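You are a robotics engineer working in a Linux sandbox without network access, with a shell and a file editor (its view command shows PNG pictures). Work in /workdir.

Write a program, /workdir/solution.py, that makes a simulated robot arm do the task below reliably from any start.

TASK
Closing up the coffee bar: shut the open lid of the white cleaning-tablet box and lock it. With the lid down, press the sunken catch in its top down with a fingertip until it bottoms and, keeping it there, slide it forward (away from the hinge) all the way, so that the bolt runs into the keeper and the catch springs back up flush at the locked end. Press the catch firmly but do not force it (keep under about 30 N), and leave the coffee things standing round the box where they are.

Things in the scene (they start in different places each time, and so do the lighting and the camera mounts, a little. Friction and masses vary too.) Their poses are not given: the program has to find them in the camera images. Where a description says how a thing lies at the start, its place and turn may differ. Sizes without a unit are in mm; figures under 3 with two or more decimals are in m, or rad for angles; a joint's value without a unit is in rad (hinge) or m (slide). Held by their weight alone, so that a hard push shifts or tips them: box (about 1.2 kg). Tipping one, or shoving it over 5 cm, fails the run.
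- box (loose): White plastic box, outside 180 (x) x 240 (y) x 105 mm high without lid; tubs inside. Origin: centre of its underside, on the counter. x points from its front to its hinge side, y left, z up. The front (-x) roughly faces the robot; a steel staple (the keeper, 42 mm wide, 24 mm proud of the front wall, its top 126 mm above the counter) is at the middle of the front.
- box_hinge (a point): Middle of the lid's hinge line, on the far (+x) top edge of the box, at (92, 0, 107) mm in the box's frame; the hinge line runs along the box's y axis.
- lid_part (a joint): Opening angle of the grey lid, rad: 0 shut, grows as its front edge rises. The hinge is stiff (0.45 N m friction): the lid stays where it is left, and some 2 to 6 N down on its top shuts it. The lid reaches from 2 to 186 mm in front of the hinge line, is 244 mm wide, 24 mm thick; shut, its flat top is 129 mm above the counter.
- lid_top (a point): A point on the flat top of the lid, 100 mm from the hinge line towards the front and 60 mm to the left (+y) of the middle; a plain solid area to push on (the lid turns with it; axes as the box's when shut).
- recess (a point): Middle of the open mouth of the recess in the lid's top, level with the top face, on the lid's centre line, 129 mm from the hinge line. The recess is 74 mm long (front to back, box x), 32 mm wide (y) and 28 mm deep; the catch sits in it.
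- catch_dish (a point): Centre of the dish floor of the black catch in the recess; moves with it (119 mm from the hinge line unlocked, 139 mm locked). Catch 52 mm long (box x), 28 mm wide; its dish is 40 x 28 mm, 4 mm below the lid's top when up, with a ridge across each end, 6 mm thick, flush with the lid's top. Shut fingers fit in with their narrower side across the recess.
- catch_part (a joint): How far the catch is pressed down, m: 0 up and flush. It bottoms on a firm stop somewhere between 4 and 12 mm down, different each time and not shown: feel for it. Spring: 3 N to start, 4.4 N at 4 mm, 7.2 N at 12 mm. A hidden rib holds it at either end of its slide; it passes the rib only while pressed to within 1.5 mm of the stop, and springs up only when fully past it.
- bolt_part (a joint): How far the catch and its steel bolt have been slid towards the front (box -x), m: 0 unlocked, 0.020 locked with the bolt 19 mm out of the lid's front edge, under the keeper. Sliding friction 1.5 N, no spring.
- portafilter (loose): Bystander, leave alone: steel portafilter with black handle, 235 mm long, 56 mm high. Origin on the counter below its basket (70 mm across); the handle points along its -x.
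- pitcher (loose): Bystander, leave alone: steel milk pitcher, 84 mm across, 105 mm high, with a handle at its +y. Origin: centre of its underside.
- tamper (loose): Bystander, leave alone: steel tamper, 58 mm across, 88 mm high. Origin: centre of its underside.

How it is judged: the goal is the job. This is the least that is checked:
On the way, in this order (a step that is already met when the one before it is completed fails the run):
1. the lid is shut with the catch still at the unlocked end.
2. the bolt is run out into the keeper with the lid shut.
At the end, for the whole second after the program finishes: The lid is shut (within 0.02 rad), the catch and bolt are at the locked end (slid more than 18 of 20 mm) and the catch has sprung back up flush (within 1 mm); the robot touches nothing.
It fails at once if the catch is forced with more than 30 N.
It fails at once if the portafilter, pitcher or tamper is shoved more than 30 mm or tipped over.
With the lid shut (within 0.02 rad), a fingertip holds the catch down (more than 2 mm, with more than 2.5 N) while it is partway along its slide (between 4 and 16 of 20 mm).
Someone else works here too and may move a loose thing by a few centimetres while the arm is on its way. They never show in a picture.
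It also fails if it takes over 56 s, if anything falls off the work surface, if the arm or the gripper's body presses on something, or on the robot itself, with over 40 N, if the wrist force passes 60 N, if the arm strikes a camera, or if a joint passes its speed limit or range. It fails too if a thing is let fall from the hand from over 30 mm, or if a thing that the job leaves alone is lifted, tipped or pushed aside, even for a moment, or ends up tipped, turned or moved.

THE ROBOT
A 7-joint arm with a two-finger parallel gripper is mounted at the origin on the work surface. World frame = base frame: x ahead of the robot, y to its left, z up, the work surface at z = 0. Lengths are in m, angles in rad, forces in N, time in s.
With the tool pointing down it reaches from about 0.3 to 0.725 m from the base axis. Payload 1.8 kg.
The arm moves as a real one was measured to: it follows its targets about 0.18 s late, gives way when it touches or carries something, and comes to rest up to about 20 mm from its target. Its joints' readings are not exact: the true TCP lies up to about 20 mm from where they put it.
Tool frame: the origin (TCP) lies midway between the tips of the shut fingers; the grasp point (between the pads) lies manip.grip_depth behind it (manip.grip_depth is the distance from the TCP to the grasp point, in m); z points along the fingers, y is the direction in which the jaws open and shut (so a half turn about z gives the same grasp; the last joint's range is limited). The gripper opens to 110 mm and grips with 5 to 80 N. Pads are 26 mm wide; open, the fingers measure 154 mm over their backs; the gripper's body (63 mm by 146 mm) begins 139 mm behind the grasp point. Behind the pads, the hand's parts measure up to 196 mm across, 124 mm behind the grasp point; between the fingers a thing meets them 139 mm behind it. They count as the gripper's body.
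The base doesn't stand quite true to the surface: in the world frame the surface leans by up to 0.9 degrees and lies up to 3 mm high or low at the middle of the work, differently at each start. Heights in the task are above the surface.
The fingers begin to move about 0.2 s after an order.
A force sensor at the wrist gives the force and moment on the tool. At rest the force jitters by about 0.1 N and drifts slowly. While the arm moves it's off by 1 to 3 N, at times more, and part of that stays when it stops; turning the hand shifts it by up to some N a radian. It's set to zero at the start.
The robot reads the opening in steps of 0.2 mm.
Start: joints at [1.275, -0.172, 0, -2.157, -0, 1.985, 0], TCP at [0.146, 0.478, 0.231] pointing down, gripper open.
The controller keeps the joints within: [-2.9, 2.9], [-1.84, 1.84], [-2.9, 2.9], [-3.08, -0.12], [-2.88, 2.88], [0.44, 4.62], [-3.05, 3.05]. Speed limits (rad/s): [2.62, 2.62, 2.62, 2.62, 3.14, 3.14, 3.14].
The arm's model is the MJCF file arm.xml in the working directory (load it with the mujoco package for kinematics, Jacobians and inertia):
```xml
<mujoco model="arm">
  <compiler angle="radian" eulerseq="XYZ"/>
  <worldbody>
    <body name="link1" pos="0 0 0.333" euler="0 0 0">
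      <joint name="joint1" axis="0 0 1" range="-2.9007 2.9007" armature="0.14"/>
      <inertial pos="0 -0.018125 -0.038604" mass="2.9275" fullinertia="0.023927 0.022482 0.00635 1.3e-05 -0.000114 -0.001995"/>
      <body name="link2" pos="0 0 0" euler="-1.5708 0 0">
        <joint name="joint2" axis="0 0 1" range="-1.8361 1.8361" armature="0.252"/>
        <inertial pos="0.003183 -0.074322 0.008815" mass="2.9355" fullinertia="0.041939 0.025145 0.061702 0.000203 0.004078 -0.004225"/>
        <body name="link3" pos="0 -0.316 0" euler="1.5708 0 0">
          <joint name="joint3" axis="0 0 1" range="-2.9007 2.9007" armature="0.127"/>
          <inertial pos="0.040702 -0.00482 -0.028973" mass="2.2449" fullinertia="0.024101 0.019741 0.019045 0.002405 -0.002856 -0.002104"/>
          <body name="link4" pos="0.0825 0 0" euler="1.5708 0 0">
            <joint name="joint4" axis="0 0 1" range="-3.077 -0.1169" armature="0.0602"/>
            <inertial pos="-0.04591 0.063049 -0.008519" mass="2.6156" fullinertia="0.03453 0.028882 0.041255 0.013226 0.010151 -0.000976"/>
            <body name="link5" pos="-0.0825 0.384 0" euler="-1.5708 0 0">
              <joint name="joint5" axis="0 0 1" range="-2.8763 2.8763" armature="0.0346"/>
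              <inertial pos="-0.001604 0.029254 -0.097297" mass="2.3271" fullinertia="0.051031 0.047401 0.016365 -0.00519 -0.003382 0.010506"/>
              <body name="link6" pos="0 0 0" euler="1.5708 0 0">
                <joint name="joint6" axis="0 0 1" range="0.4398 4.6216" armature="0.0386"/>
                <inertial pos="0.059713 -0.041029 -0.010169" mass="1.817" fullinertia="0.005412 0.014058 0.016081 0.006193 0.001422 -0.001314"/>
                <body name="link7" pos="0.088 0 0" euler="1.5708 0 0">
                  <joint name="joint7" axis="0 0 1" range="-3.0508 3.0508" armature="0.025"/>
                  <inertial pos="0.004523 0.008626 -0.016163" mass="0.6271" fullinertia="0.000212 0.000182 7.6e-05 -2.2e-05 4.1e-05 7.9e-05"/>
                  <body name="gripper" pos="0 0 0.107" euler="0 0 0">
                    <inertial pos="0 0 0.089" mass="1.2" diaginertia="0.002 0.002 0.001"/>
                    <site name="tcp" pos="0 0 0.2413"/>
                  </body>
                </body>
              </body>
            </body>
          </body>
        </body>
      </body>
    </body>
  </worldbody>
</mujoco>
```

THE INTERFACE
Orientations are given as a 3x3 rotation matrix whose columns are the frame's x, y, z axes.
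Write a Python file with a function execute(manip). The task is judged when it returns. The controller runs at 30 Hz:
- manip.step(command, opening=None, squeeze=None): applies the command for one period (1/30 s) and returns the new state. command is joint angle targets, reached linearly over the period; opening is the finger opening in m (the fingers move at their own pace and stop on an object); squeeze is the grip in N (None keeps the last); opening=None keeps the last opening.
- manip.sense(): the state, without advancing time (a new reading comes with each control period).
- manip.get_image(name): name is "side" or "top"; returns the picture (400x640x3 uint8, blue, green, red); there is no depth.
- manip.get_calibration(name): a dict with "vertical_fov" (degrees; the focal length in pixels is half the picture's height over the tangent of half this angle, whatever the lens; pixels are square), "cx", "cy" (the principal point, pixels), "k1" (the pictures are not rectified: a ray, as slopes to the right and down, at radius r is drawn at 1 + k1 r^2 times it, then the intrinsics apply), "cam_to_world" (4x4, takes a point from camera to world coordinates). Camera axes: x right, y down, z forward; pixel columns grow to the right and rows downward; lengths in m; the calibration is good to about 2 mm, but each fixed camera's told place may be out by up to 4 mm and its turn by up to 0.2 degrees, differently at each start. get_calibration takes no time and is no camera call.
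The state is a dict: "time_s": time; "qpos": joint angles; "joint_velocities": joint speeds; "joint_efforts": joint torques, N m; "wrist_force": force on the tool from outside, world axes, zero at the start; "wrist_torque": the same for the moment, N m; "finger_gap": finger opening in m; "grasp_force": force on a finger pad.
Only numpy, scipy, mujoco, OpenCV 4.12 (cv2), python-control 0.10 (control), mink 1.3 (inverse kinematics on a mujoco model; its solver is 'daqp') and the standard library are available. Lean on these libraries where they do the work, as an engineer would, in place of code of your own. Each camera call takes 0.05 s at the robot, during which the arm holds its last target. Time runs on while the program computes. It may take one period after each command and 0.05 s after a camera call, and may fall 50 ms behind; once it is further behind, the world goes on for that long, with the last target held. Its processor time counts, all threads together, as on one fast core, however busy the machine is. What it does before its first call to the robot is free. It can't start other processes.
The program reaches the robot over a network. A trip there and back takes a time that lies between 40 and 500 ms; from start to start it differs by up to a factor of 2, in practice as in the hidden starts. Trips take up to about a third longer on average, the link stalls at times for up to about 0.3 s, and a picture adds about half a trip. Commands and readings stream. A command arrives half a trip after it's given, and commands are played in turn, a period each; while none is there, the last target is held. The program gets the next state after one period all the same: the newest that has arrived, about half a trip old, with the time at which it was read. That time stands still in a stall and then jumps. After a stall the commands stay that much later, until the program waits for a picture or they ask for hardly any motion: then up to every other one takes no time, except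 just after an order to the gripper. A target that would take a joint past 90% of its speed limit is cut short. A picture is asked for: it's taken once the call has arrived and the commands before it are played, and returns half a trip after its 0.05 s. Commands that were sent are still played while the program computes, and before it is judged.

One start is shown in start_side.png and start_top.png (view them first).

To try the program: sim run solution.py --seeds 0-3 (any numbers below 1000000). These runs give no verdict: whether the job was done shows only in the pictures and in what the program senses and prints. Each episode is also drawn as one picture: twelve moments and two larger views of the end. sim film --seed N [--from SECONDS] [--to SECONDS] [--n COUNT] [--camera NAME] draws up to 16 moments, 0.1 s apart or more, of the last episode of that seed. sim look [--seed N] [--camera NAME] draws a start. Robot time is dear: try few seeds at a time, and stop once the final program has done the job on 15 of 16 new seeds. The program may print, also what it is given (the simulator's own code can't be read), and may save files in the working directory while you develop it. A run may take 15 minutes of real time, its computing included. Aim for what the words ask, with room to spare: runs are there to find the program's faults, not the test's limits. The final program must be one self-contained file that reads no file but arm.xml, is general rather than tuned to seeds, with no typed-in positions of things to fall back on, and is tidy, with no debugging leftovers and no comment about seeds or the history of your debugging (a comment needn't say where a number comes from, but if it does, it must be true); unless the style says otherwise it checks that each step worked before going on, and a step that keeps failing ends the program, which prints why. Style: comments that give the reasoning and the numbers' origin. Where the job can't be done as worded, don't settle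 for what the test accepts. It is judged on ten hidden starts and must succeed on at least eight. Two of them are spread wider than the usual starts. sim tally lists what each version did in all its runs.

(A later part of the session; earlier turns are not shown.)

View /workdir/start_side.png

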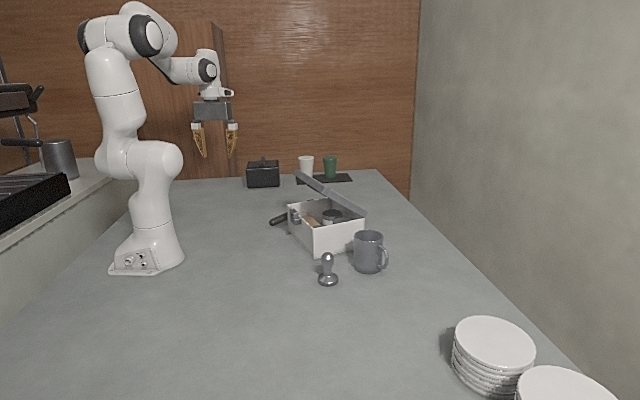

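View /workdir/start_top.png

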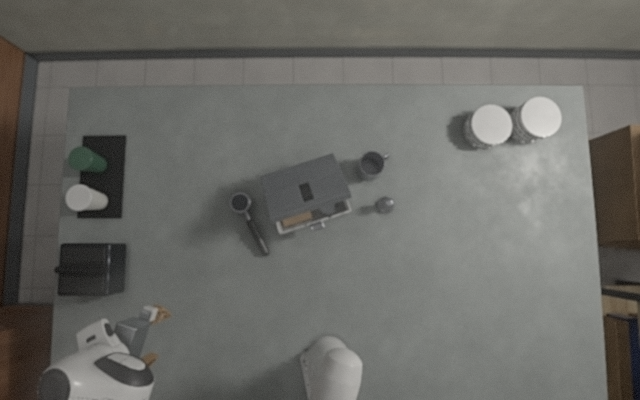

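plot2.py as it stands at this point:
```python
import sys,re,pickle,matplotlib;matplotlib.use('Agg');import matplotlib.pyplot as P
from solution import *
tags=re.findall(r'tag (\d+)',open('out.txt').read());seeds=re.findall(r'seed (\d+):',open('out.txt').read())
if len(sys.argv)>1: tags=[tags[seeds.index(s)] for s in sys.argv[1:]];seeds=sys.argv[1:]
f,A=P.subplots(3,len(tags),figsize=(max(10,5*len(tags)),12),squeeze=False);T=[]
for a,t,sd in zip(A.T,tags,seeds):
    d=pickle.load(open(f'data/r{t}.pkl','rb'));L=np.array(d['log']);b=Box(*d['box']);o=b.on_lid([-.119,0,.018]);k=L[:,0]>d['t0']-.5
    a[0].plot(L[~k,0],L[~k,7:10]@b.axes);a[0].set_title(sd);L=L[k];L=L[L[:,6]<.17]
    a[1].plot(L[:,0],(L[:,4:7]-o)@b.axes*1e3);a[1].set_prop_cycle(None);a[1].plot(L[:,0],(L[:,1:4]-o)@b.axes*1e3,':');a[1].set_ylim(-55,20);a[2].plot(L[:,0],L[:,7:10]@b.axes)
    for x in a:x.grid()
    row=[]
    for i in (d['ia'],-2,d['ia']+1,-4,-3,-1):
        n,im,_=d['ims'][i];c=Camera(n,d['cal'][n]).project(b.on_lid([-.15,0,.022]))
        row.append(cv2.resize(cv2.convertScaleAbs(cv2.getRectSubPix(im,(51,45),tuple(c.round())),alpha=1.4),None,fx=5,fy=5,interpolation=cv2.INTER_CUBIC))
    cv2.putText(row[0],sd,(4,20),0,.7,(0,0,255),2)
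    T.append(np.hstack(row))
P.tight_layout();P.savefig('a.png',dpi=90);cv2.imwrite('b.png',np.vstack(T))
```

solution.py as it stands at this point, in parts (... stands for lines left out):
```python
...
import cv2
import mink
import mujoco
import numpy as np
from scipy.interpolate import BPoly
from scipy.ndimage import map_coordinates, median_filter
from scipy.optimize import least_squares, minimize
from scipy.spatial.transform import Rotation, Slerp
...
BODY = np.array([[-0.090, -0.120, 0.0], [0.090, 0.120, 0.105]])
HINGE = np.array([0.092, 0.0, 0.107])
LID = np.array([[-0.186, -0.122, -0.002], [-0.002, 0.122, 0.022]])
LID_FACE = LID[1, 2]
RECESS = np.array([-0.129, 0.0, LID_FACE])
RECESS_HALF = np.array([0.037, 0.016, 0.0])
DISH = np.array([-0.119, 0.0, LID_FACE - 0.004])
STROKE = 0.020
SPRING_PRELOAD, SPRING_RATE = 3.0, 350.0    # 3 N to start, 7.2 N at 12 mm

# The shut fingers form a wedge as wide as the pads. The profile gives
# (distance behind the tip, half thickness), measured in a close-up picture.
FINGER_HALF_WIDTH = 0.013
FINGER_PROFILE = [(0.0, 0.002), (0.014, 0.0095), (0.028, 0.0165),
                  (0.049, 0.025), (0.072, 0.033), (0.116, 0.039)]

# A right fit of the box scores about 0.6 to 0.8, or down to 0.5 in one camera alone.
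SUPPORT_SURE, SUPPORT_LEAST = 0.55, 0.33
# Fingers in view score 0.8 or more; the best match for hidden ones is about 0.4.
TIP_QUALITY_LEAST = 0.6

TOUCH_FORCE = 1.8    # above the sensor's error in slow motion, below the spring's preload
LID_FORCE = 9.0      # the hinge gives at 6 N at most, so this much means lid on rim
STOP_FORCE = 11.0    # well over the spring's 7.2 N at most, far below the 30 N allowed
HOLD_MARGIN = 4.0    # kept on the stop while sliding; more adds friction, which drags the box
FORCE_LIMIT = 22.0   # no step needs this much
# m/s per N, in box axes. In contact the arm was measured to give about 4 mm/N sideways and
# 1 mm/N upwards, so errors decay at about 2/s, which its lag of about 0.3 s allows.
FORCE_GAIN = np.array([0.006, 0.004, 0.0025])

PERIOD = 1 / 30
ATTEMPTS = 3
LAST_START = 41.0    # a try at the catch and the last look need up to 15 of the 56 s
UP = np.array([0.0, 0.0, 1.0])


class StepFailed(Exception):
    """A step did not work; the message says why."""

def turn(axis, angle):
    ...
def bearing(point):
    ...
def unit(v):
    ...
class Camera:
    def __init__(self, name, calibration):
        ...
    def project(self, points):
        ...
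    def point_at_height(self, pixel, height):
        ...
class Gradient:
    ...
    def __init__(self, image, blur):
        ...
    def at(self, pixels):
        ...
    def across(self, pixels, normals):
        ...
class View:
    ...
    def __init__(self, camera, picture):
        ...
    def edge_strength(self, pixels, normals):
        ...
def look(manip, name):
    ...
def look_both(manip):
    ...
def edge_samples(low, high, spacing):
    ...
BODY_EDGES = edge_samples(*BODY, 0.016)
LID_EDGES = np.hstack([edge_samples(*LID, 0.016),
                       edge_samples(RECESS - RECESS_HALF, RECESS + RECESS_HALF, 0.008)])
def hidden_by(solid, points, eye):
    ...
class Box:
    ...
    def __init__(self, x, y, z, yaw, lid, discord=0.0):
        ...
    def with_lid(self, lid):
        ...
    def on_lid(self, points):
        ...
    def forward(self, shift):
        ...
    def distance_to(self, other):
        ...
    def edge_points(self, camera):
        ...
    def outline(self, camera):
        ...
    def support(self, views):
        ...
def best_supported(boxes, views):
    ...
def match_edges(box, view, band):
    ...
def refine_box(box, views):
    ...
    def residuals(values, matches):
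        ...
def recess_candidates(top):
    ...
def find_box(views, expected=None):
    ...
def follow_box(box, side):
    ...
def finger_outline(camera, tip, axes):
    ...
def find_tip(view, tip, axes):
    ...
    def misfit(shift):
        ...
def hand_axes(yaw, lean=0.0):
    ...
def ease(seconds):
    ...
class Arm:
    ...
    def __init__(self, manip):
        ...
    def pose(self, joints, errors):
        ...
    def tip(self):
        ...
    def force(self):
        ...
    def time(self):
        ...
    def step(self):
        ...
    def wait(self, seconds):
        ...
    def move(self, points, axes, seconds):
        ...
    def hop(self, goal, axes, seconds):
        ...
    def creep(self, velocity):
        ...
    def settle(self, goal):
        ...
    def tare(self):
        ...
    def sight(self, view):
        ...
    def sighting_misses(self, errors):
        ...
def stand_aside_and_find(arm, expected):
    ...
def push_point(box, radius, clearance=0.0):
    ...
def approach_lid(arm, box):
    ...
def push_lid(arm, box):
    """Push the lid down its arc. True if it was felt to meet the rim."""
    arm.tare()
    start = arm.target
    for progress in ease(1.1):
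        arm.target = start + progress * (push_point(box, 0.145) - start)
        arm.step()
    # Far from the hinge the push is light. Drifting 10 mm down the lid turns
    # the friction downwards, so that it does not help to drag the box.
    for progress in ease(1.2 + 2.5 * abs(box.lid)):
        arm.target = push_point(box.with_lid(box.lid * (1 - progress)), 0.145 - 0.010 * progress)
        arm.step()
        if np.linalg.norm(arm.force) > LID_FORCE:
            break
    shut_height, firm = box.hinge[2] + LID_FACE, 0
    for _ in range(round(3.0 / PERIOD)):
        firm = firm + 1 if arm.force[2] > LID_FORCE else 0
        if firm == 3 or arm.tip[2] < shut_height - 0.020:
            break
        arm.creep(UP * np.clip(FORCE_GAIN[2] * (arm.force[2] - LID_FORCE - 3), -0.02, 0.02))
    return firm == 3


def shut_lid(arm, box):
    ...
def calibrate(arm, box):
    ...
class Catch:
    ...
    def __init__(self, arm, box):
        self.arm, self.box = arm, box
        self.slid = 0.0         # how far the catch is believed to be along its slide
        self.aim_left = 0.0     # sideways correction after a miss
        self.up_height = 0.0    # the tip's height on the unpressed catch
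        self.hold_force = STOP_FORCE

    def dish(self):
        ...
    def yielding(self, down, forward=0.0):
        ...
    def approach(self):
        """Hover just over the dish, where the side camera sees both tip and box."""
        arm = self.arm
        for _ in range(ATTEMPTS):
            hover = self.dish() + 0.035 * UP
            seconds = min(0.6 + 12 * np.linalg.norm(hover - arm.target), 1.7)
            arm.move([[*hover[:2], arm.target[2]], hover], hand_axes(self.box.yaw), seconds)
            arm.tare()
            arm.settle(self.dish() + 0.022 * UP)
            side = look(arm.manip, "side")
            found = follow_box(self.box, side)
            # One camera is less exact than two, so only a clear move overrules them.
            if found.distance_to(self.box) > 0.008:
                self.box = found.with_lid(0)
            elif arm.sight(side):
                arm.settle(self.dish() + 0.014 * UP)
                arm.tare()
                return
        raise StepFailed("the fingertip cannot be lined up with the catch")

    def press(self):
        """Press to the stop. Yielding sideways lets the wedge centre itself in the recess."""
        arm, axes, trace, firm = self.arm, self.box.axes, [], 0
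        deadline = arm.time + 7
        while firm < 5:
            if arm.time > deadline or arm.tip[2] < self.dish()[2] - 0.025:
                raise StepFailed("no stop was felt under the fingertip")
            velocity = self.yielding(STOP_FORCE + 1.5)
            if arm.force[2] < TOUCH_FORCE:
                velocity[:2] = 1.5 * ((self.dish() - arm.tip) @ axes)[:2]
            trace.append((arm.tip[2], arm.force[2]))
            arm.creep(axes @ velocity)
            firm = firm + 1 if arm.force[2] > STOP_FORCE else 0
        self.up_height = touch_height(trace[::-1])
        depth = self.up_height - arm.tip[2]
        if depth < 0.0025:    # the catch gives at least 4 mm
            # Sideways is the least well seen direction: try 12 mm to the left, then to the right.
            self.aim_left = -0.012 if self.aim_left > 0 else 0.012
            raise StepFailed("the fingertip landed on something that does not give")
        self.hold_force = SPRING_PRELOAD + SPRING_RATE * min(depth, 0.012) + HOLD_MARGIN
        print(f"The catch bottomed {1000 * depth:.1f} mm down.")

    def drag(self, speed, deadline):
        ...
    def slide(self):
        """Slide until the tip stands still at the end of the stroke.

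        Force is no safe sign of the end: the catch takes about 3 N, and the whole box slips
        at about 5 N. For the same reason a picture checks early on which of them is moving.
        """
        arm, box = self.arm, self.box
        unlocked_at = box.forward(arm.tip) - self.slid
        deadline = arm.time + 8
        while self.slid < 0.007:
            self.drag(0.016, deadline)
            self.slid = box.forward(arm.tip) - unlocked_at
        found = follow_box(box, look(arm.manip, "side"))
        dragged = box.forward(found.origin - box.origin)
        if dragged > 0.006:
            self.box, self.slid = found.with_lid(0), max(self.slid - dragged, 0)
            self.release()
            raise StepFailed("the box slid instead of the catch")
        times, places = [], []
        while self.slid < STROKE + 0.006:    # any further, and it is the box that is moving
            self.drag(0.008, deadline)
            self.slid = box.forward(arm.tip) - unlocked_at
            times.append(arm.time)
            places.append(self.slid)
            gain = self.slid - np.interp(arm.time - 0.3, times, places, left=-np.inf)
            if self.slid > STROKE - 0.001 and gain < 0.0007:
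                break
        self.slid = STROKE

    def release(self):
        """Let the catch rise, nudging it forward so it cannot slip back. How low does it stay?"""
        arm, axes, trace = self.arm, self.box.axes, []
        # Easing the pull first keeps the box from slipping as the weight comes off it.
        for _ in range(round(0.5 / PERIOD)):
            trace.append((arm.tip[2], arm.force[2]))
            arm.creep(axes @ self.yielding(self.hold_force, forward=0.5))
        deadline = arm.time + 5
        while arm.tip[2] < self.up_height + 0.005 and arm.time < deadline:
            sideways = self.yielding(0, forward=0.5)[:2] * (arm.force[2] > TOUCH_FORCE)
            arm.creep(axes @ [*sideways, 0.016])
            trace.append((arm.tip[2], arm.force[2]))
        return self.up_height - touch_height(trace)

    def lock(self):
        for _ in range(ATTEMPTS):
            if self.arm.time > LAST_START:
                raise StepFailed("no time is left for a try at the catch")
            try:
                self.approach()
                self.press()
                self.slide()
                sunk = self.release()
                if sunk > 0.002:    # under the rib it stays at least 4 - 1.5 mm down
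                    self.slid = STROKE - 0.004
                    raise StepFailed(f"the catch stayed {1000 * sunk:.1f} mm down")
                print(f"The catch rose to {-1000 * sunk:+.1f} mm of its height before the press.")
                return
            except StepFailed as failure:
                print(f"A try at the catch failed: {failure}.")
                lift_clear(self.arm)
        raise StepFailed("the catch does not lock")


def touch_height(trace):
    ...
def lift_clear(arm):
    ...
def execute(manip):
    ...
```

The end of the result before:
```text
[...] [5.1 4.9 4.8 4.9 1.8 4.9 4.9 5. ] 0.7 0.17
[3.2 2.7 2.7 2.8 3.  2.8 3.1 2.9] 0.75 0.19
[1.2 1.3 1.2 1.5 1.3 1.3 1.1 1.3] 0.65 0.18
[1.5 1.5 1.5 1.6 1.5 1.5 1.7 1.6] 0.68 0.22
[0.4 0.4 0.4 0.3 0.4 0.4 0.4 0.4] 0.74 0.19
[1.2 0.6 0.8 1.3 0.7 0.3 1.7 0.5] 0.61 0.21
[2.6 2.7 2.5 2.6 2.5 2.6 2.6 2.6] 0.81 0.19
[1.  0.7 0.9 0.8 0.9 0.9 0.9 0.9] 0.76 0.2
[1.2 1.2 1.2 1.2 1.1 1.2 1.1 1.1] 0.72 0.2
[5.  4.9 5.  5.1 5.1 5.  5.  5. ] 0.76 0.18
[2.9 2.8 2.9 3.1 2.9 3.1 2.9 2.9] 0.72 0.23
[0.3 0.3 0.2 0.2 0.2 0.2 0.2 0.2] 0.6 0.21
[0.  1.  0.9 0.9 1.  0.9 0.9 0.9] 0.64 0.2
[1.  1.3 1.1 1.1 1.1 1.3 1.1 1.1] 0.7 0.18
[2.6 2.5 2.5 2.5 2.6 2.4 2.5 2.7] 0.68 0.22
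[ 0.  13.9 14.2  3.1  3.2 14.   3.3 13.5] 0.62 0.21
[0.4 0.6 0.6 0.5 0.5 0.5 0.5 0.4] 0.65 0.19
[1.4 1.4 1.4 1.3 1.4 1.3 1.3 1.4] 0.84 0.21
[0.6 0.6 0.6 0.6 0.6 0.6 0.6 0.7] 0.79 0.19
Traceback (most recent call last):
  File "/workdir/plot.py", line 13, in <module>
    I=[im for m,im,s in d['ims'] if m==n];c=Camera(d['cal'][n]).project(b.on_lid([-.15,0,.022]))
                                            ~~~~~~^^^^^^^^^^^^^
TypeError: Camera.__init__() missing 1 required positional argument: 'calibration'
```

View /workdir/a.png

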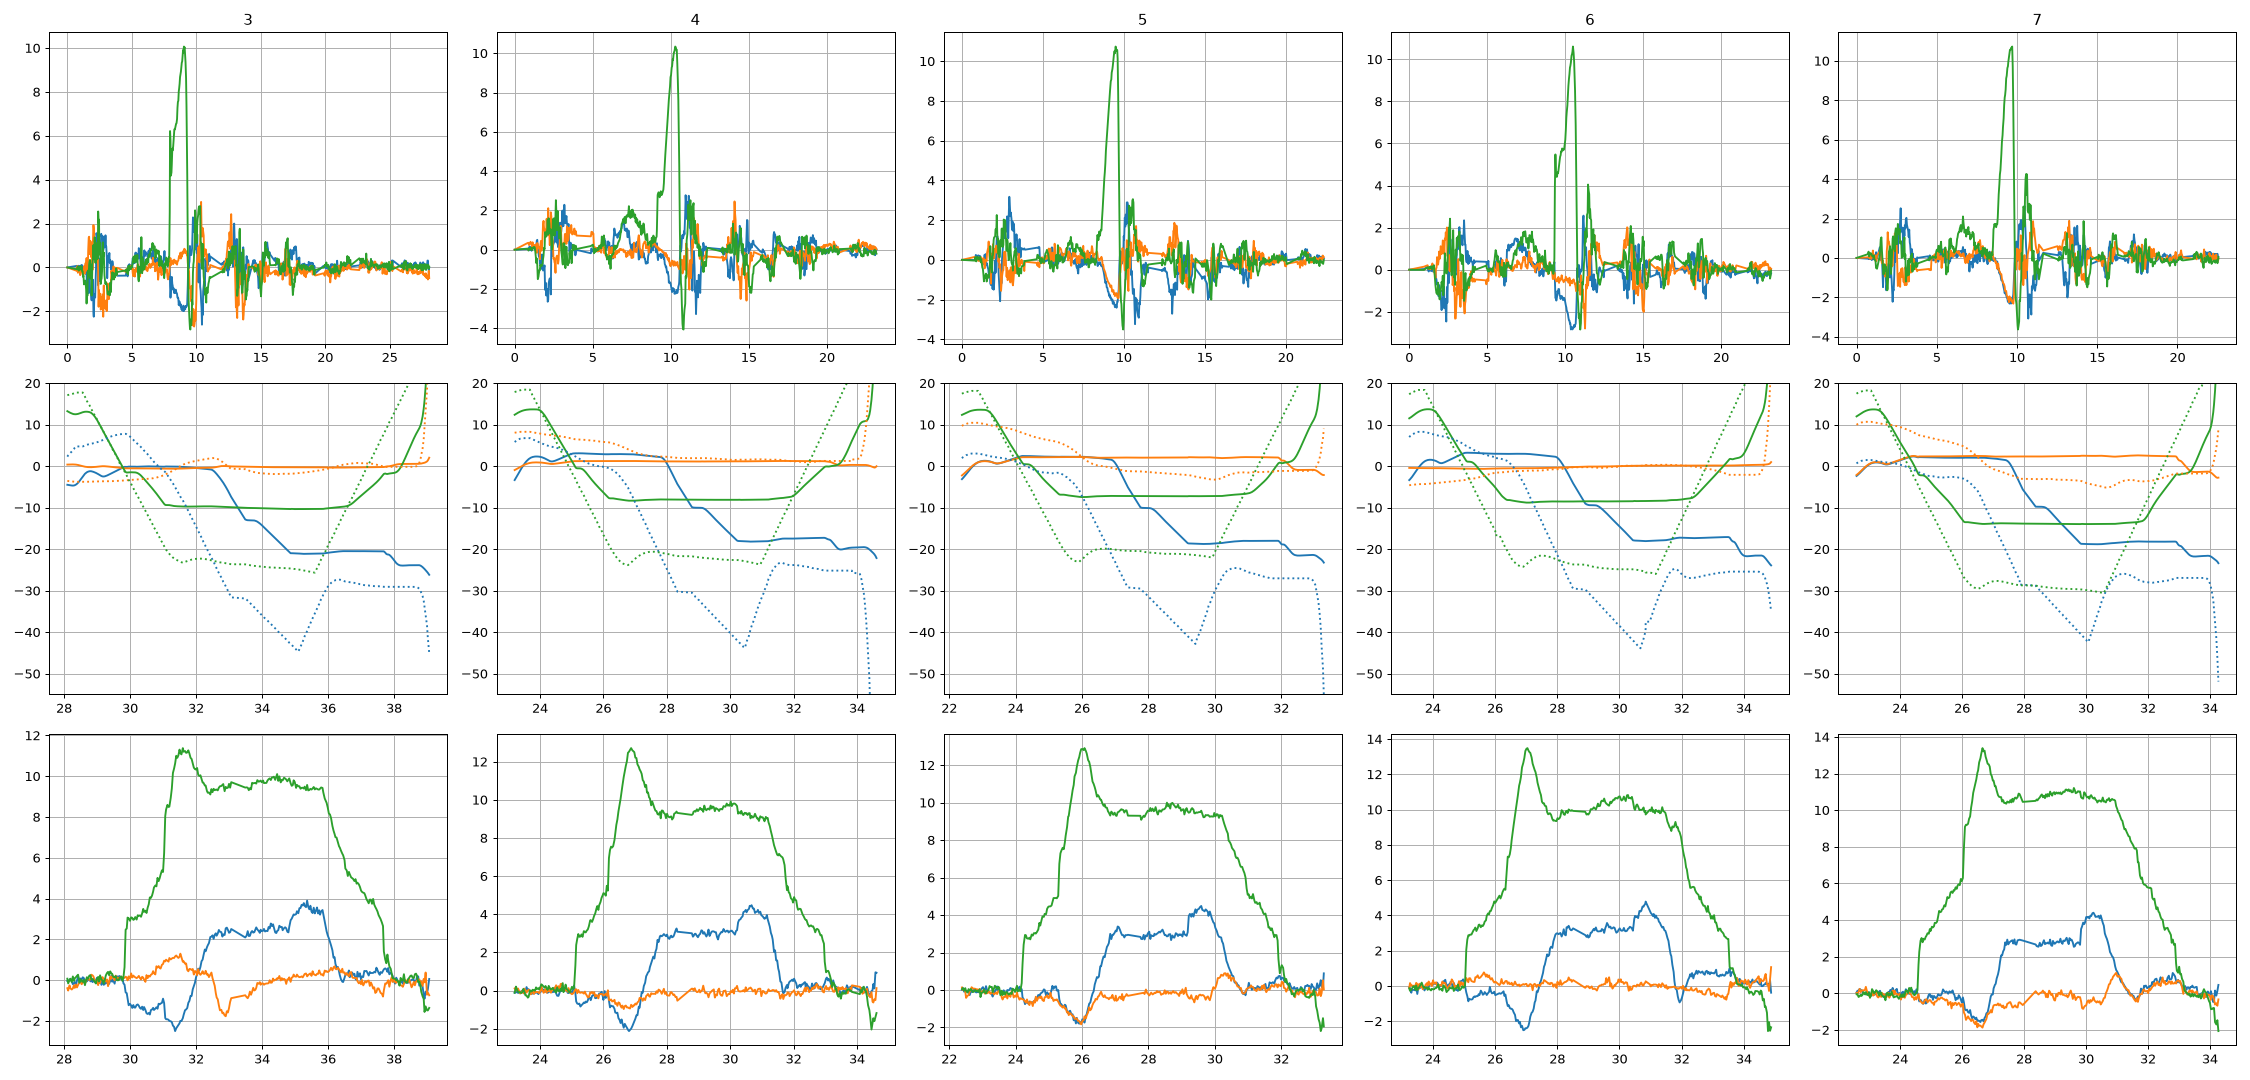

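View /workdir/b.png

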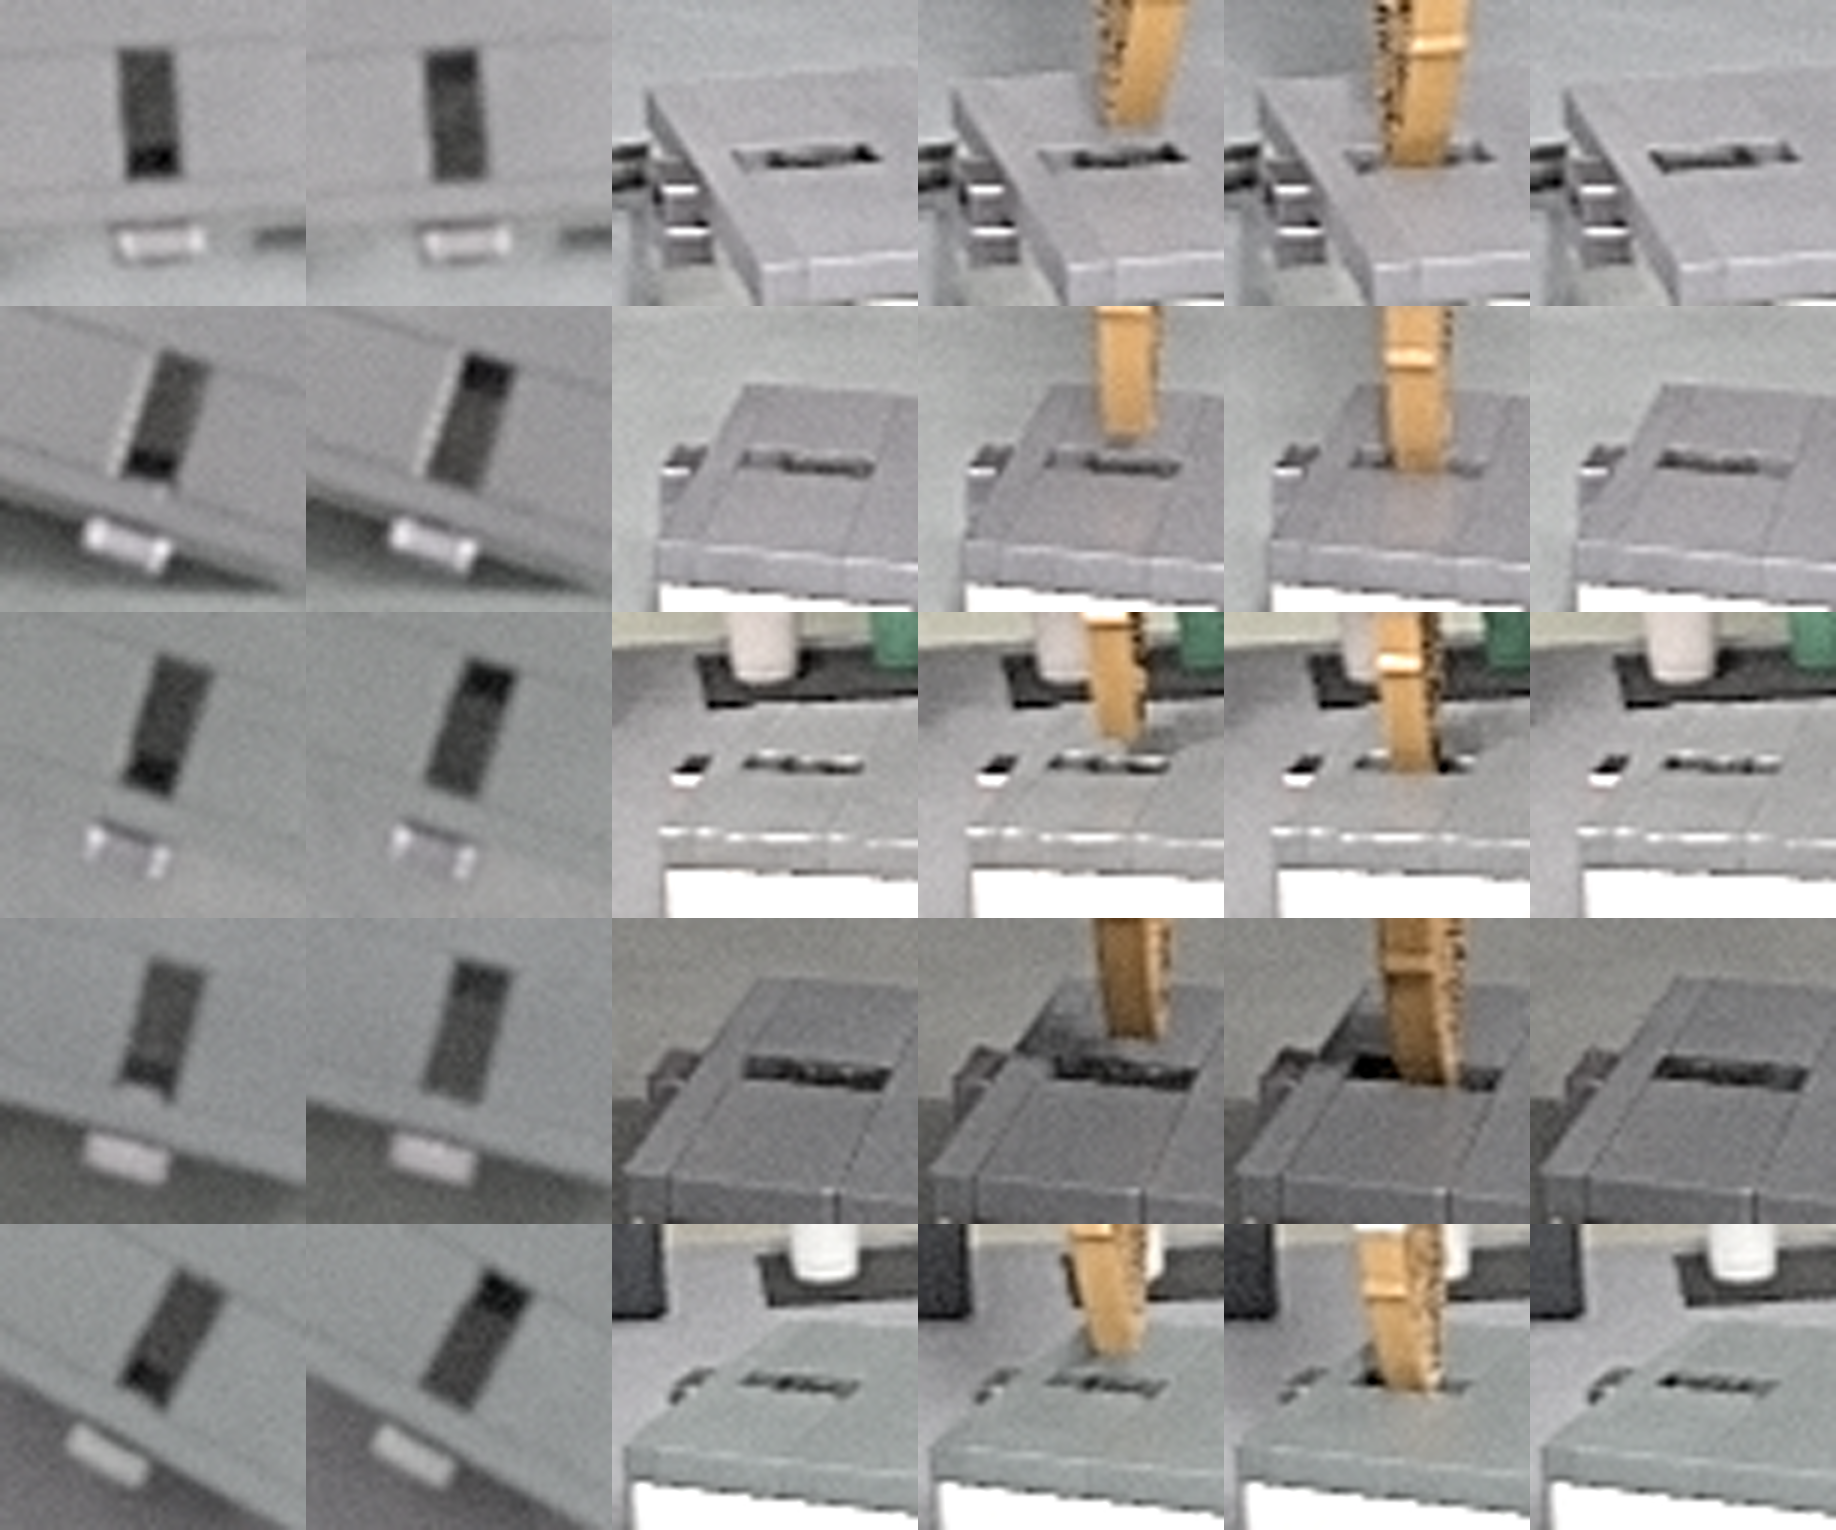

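```bash
cd /workdir; python - <<'E'
s=open('solution.py').read()
def rep(a,b):
    global s
    assert s.count(a)==1,a
    s=s.replace(a,b)
rep('''        arm = self.arm
        for _ in range(ATTEMPTS):
            hover = self.dish() + 0.035 * UP
''','''        arm, found_anew = self.arm, False
        for _ in range(ATTEMPTS):
            hover = self.dish() + 0.035 * UP
''')
rep('''            arm.tare()
            arm.settle(self.dish() + 0.022''','''            arm.settle(self.dish() + 0.022''')
rep('''            # One camera is less exact than two, so only a clear move overrules them.
            if found.distance_to(self.box) > 0.008:
                self.box = found.with_lid(0)
''','''            # One camera is good enough to notice a move, but aiming needs both.
            if found.distance_to(self.box) > 0.008 and not found_anew:
                self.box, found_anew = stand_aside_and_find(arm, found).with_lid(0), True
''')
rep('''        self.aim_left = 0.0 ''','''        self.sunk = 0.0         # how far down it stayed when last let go
        self.aim_left = 0.0 ''')
rep("touch_height(trace[::-1])","touch_height(trace[::-1]) + self.sunk")
rep('''        dragged = box.forward(found.origin - box.origin)
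        if dragged > 0.006:
            self.box, self.slid = found.with_lid(0), max(self.slid - dragged, 0)
''','''        dragged = (box.origin[0] - found.origin[0]) / np.cos(box.yaw)    # x is what it sees best
        if dragged > 0.007:
            self.box = Box(*(box.origin - dragged * box.axes[:, 0]), box.yaw, 0, box.discord)
            self.slid = max(self.slid - dragged, 0)
''')
rep("so it cannot slip back. How low does it stay?","so that it cannot slip back.")
rep("return self.up_height - touch_height(trace)","self.sunk = self.up_height - touch_height(trace)")
rep('''                sunk = self.release()
                if sunk > 0.002: ''','''                self.release()
                if self.sunk > 0.002: ''')
rep("{1000 * sunk:.1f}","{1000 * self.sunk:.1f}")
rep('''rose to {-1000 * sunk:+.1f} mm of its height before the press.''','''rose to within {1000 * abs(self.sunk):.1f} mm of its first height.''')
rep('''                    self.slid = STROKE - 0.004
''','''                    self.slid = STROKE - 0.004    # it stopped short, so let the next try go further
''')
rep("LAST_START = 41.0    # a try at the catch and the last look need up to 15 of the 56 s","LAST_START = 38.0    # a second try at the catch and the last look need about 17 of the 56 s")
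rep("# A right fit of the box scores about 0.6 to 0.8, or down to 0.5 in one camera alone.","# A right fit of the box scores about 0.6 to 0.8.")
open('solution.py','w').write(s)
E
run(){ cat solution.py p_log.py > dev.py; printf "$2" >> dev.py; sim run dev.py --seeds $1 | grep -v drawn; }
I='\n_i=Catch.__init__\ndef i(c,a,b):\n    _i(c,a,b)\n    '; J='\nCatch.__init__=i\n'
( run 7 "${I}c.aim_left=.009$J"; run 8 "${I}c.aim_left=.021$J"; run 9 "DISH[0]-=.011\n"; run 10 "${I}c.box=Box(*(b.values+[.02,-.025,0,.1,0,0]))$J"; run 11 "${I}pass$J"'_s=Catch.slide\ndef sl(c):\n    global STROKE\n    STROKE=.014 if c.slid==0 else .02\n    _s(c);STROKE=.02\nCatch.slide=sl\n' ) | tee out.txt; python plot2.py
```

View /workdir/a.png

View /workdir/b.png

```text
seed 7: ran (38.84 s, 1.78 s of it while the program computed)
  peaks (forces smoothed over 0.04 s; joint_speed as a share of its limit): {'wrist_N': 11.52, 'joint_speed': 0.58}
  printed:
      find_box [ 0.485  0.13   0.004 -0.471  0.622  0.002] 0.77
      follow_box [ 0.486  0.132  0.004 -0.473  0.612 -0.   ] 0.72
      find_box [ 0.486  0.128  0.005 -0.463 -0.015  0.003] 0.71
      follow_box [ 0.486  0.13   0.005 -0.465 -0.018  0.   ] 0.65
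    The catch bottomed 7.9 mm down.
      follow_box [ 0.486  0.13   0.005 -0.468 -0.018 -0.   ] 0.62
    The catch rose to within 0.3 mm of its first height.
      find_box [ 0.481  0.132  0.003 -0.455 -0.003  0.002] 0.71
    Shut and locked; locking moved the box 7 mm.
    tag 364253 s -4.1 1.4 q0.98 | s 1.6 0.8 q1.10 | t 2.2 1.2 q1.04 | s -0.3 0.2 q0.99 | t -0.8 -0.3 q0.96 | s 0.3 -1.2 q1.02
1 run
seed 8: ran (44.55 s, 1.8 s of it while the program computed)
  peaks (forces smoothed over 0.04 s; joint_speed as a share of its limit): {'wrist_N': 11.56, 'joint_speed': 0.58}
  printed:
      find_box [ 0.465  0.095 -0.001  0.002  0.897 -0.   ] 0.69
      follow_box [ 0.465  0.095 -0.001  0.003  0.896 -0.   ] 0.6
      find_box [ 0.467  0.095 -0.     0.001 -0.024  0.   ] 0.66
      follow_box [ 0.467  0.096 -0.    -0.011 -0.029  0.   ] 0.63
    A try at the catch failed: the fingertip landed on something that does not give.
      follow_box [ 0.467  0.096 -0.    -0.013 -0.022  0.   ] 0.62
    The catch bottomed 6.5 mm down.
      follow_box [ 0.467  0.094 -0.    -0.011 -0.015  0.   ] 0.59
    The catch rose to within 0.2 mm of its first height.
      find_box [ 0.467  0.094  0.    -0.003 -0.026 -0.   ] 0.66
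    Shut and locked; locking moved the box 1 mm.
    tag 413733 s -2.6 1.6 q1.03 | s 1.3 1.6 q1.16 | t -0.0 1.1 q1.01 | s 0.5 -0.1 q1.10 | t -1.4 0.4 q0.97 | s 0.3 -0.4 q0.98 | s -0.1 -0.3 q1.00
1 run
seed 9: ran (37.58 s, 1.7 s of it while the program computed)
  peaks (forces smoothed over 0.04 s; joint_speed as a share of its limit): {'wrist_N': 13.37, 'joint_speed': 0.58}
  printed:
      find_box [ 0.6    0.04  -0.001  0.048  0.835  0.009] 0.7
      follow_box [ 0.6    0.041 -0.001  0.052  0.832 -0.   ] 0.63
      find_box [ 0.6    0.038  0.     0.038 -0.022  0.012] 0.64
      follow_box [ 0.6    0.035  0.     0.035 -0.011 -0.   ] 0.59
    The catch bottomed 12.6 mm down.
      follow_box [ 0.599  0.035  0.     0.031 -0.012  0.   ] 0.61
    The catch rose to within 0.0 mm of its first height.
      find_box [ 0.6    0.038  0.001  0.038 -0.028  0.011] 0.64
    Shut and locked; locking moved the box 1 mm.
    tag 397248 s -3.9 1.1 q0.94 | s 0.5 1.1 q1.02 | t 1.5 -1.0 q1.01 | s -1.2 -2.3 q0.93 | t -1.8 -2.5 q0.95 | s 0.1 -0.4 q0.93
1 run
seed 10: ran (40.15 s, 2.35 s of it while the program computed)
  peaks (forces smoothed over 0.04 s; joint_speed as a share of its limit): {'wrist_N': 11.54, 'joint_speed': 0.67}
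  printed:
      find_box [ 0.601 -0.129  0.004 -0.489  0.738  0.001] 0.71
      follow_box [ 0.603 -0.126  0.004 -0.49   0.722 -0.   ] 0.71
      find_box [ 0.6   -0.13   0.005 -0.485 -0.008  0.004] 0.7
      follow_box [ 0.601 -0.128  0.005 -0.488 -0.013  0.   ] 0.65
      find_box [ 0.6   -0.13   0.005 -0.485 -0.004  0.004] 0.7
      follow_box [ 0.601 -0.128  0.005 -0.487 -0.014  0.   ] 0.65
    The catch bottomed 6.1 mm down.
      follow_box [ 0.601 -0.128  0.005 -0.487 -0.011 -0.   ] 0.64
    The catch rose to within 0.1 mm of its first height.
      find_box [ 0.6   -0.13   0.004 -0.485 -0.004  0.004] 0.7
    Shut and locked; locking moved the box 0 mm.
    tag 425025 s -3.1 -0.4 q0.88 | s -0.2 0.8 q0.86 | t 0.5 1.9 q0.92 | s -0.2 0.2 q0.85 | t -1.1 0.4 q0.86 | s 0.1 -1.4 q0.88
1 run
seed 11: ran (36.32 s, 1.68 s of it while the program computed)
  peaks (forces smoothed over 0.04 s; joint_speed as a share of its limit): {'wrist_N': 13.56, 'joint_speed': 0.58}
  printed:
      find_box [ 0.459  0.016  0.001 -0.311  0.563 -0.007] 0.74
      follow_box [ 0.46   0.018  0.001 -0.31   0.55   0.   ] 0.71
      find_box [ 0.46   0.014  0.001 -0.31  -0.008 -0.007] 0.71
      follow_box [ 0.46   0.014  0.001 -0.31   0.    -0.007] 0.61
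    The catch bottomed 12.5 mm down.
      follow_box [ 0.46   0.012  0.001 -0.313  0.002  0.   ] 0.61
    The catch rose to within 0.1 mm of its first height.
      find_box [ 0.46   0.014  0.    -0.312 -0.006 -0.008] 0.71
    Shut and locked; locking moved the box 1 mm.
    tag 375370 s -2.7 0.1 q0.99 | s 0.4 1.8 q0.95 | t 1.0 3.8 q1.03 | s -0.0 -0.4 q0.87 | t -1.0 1.9 q0.97 | s -0.2 -1.4 q0.93
1 run
```

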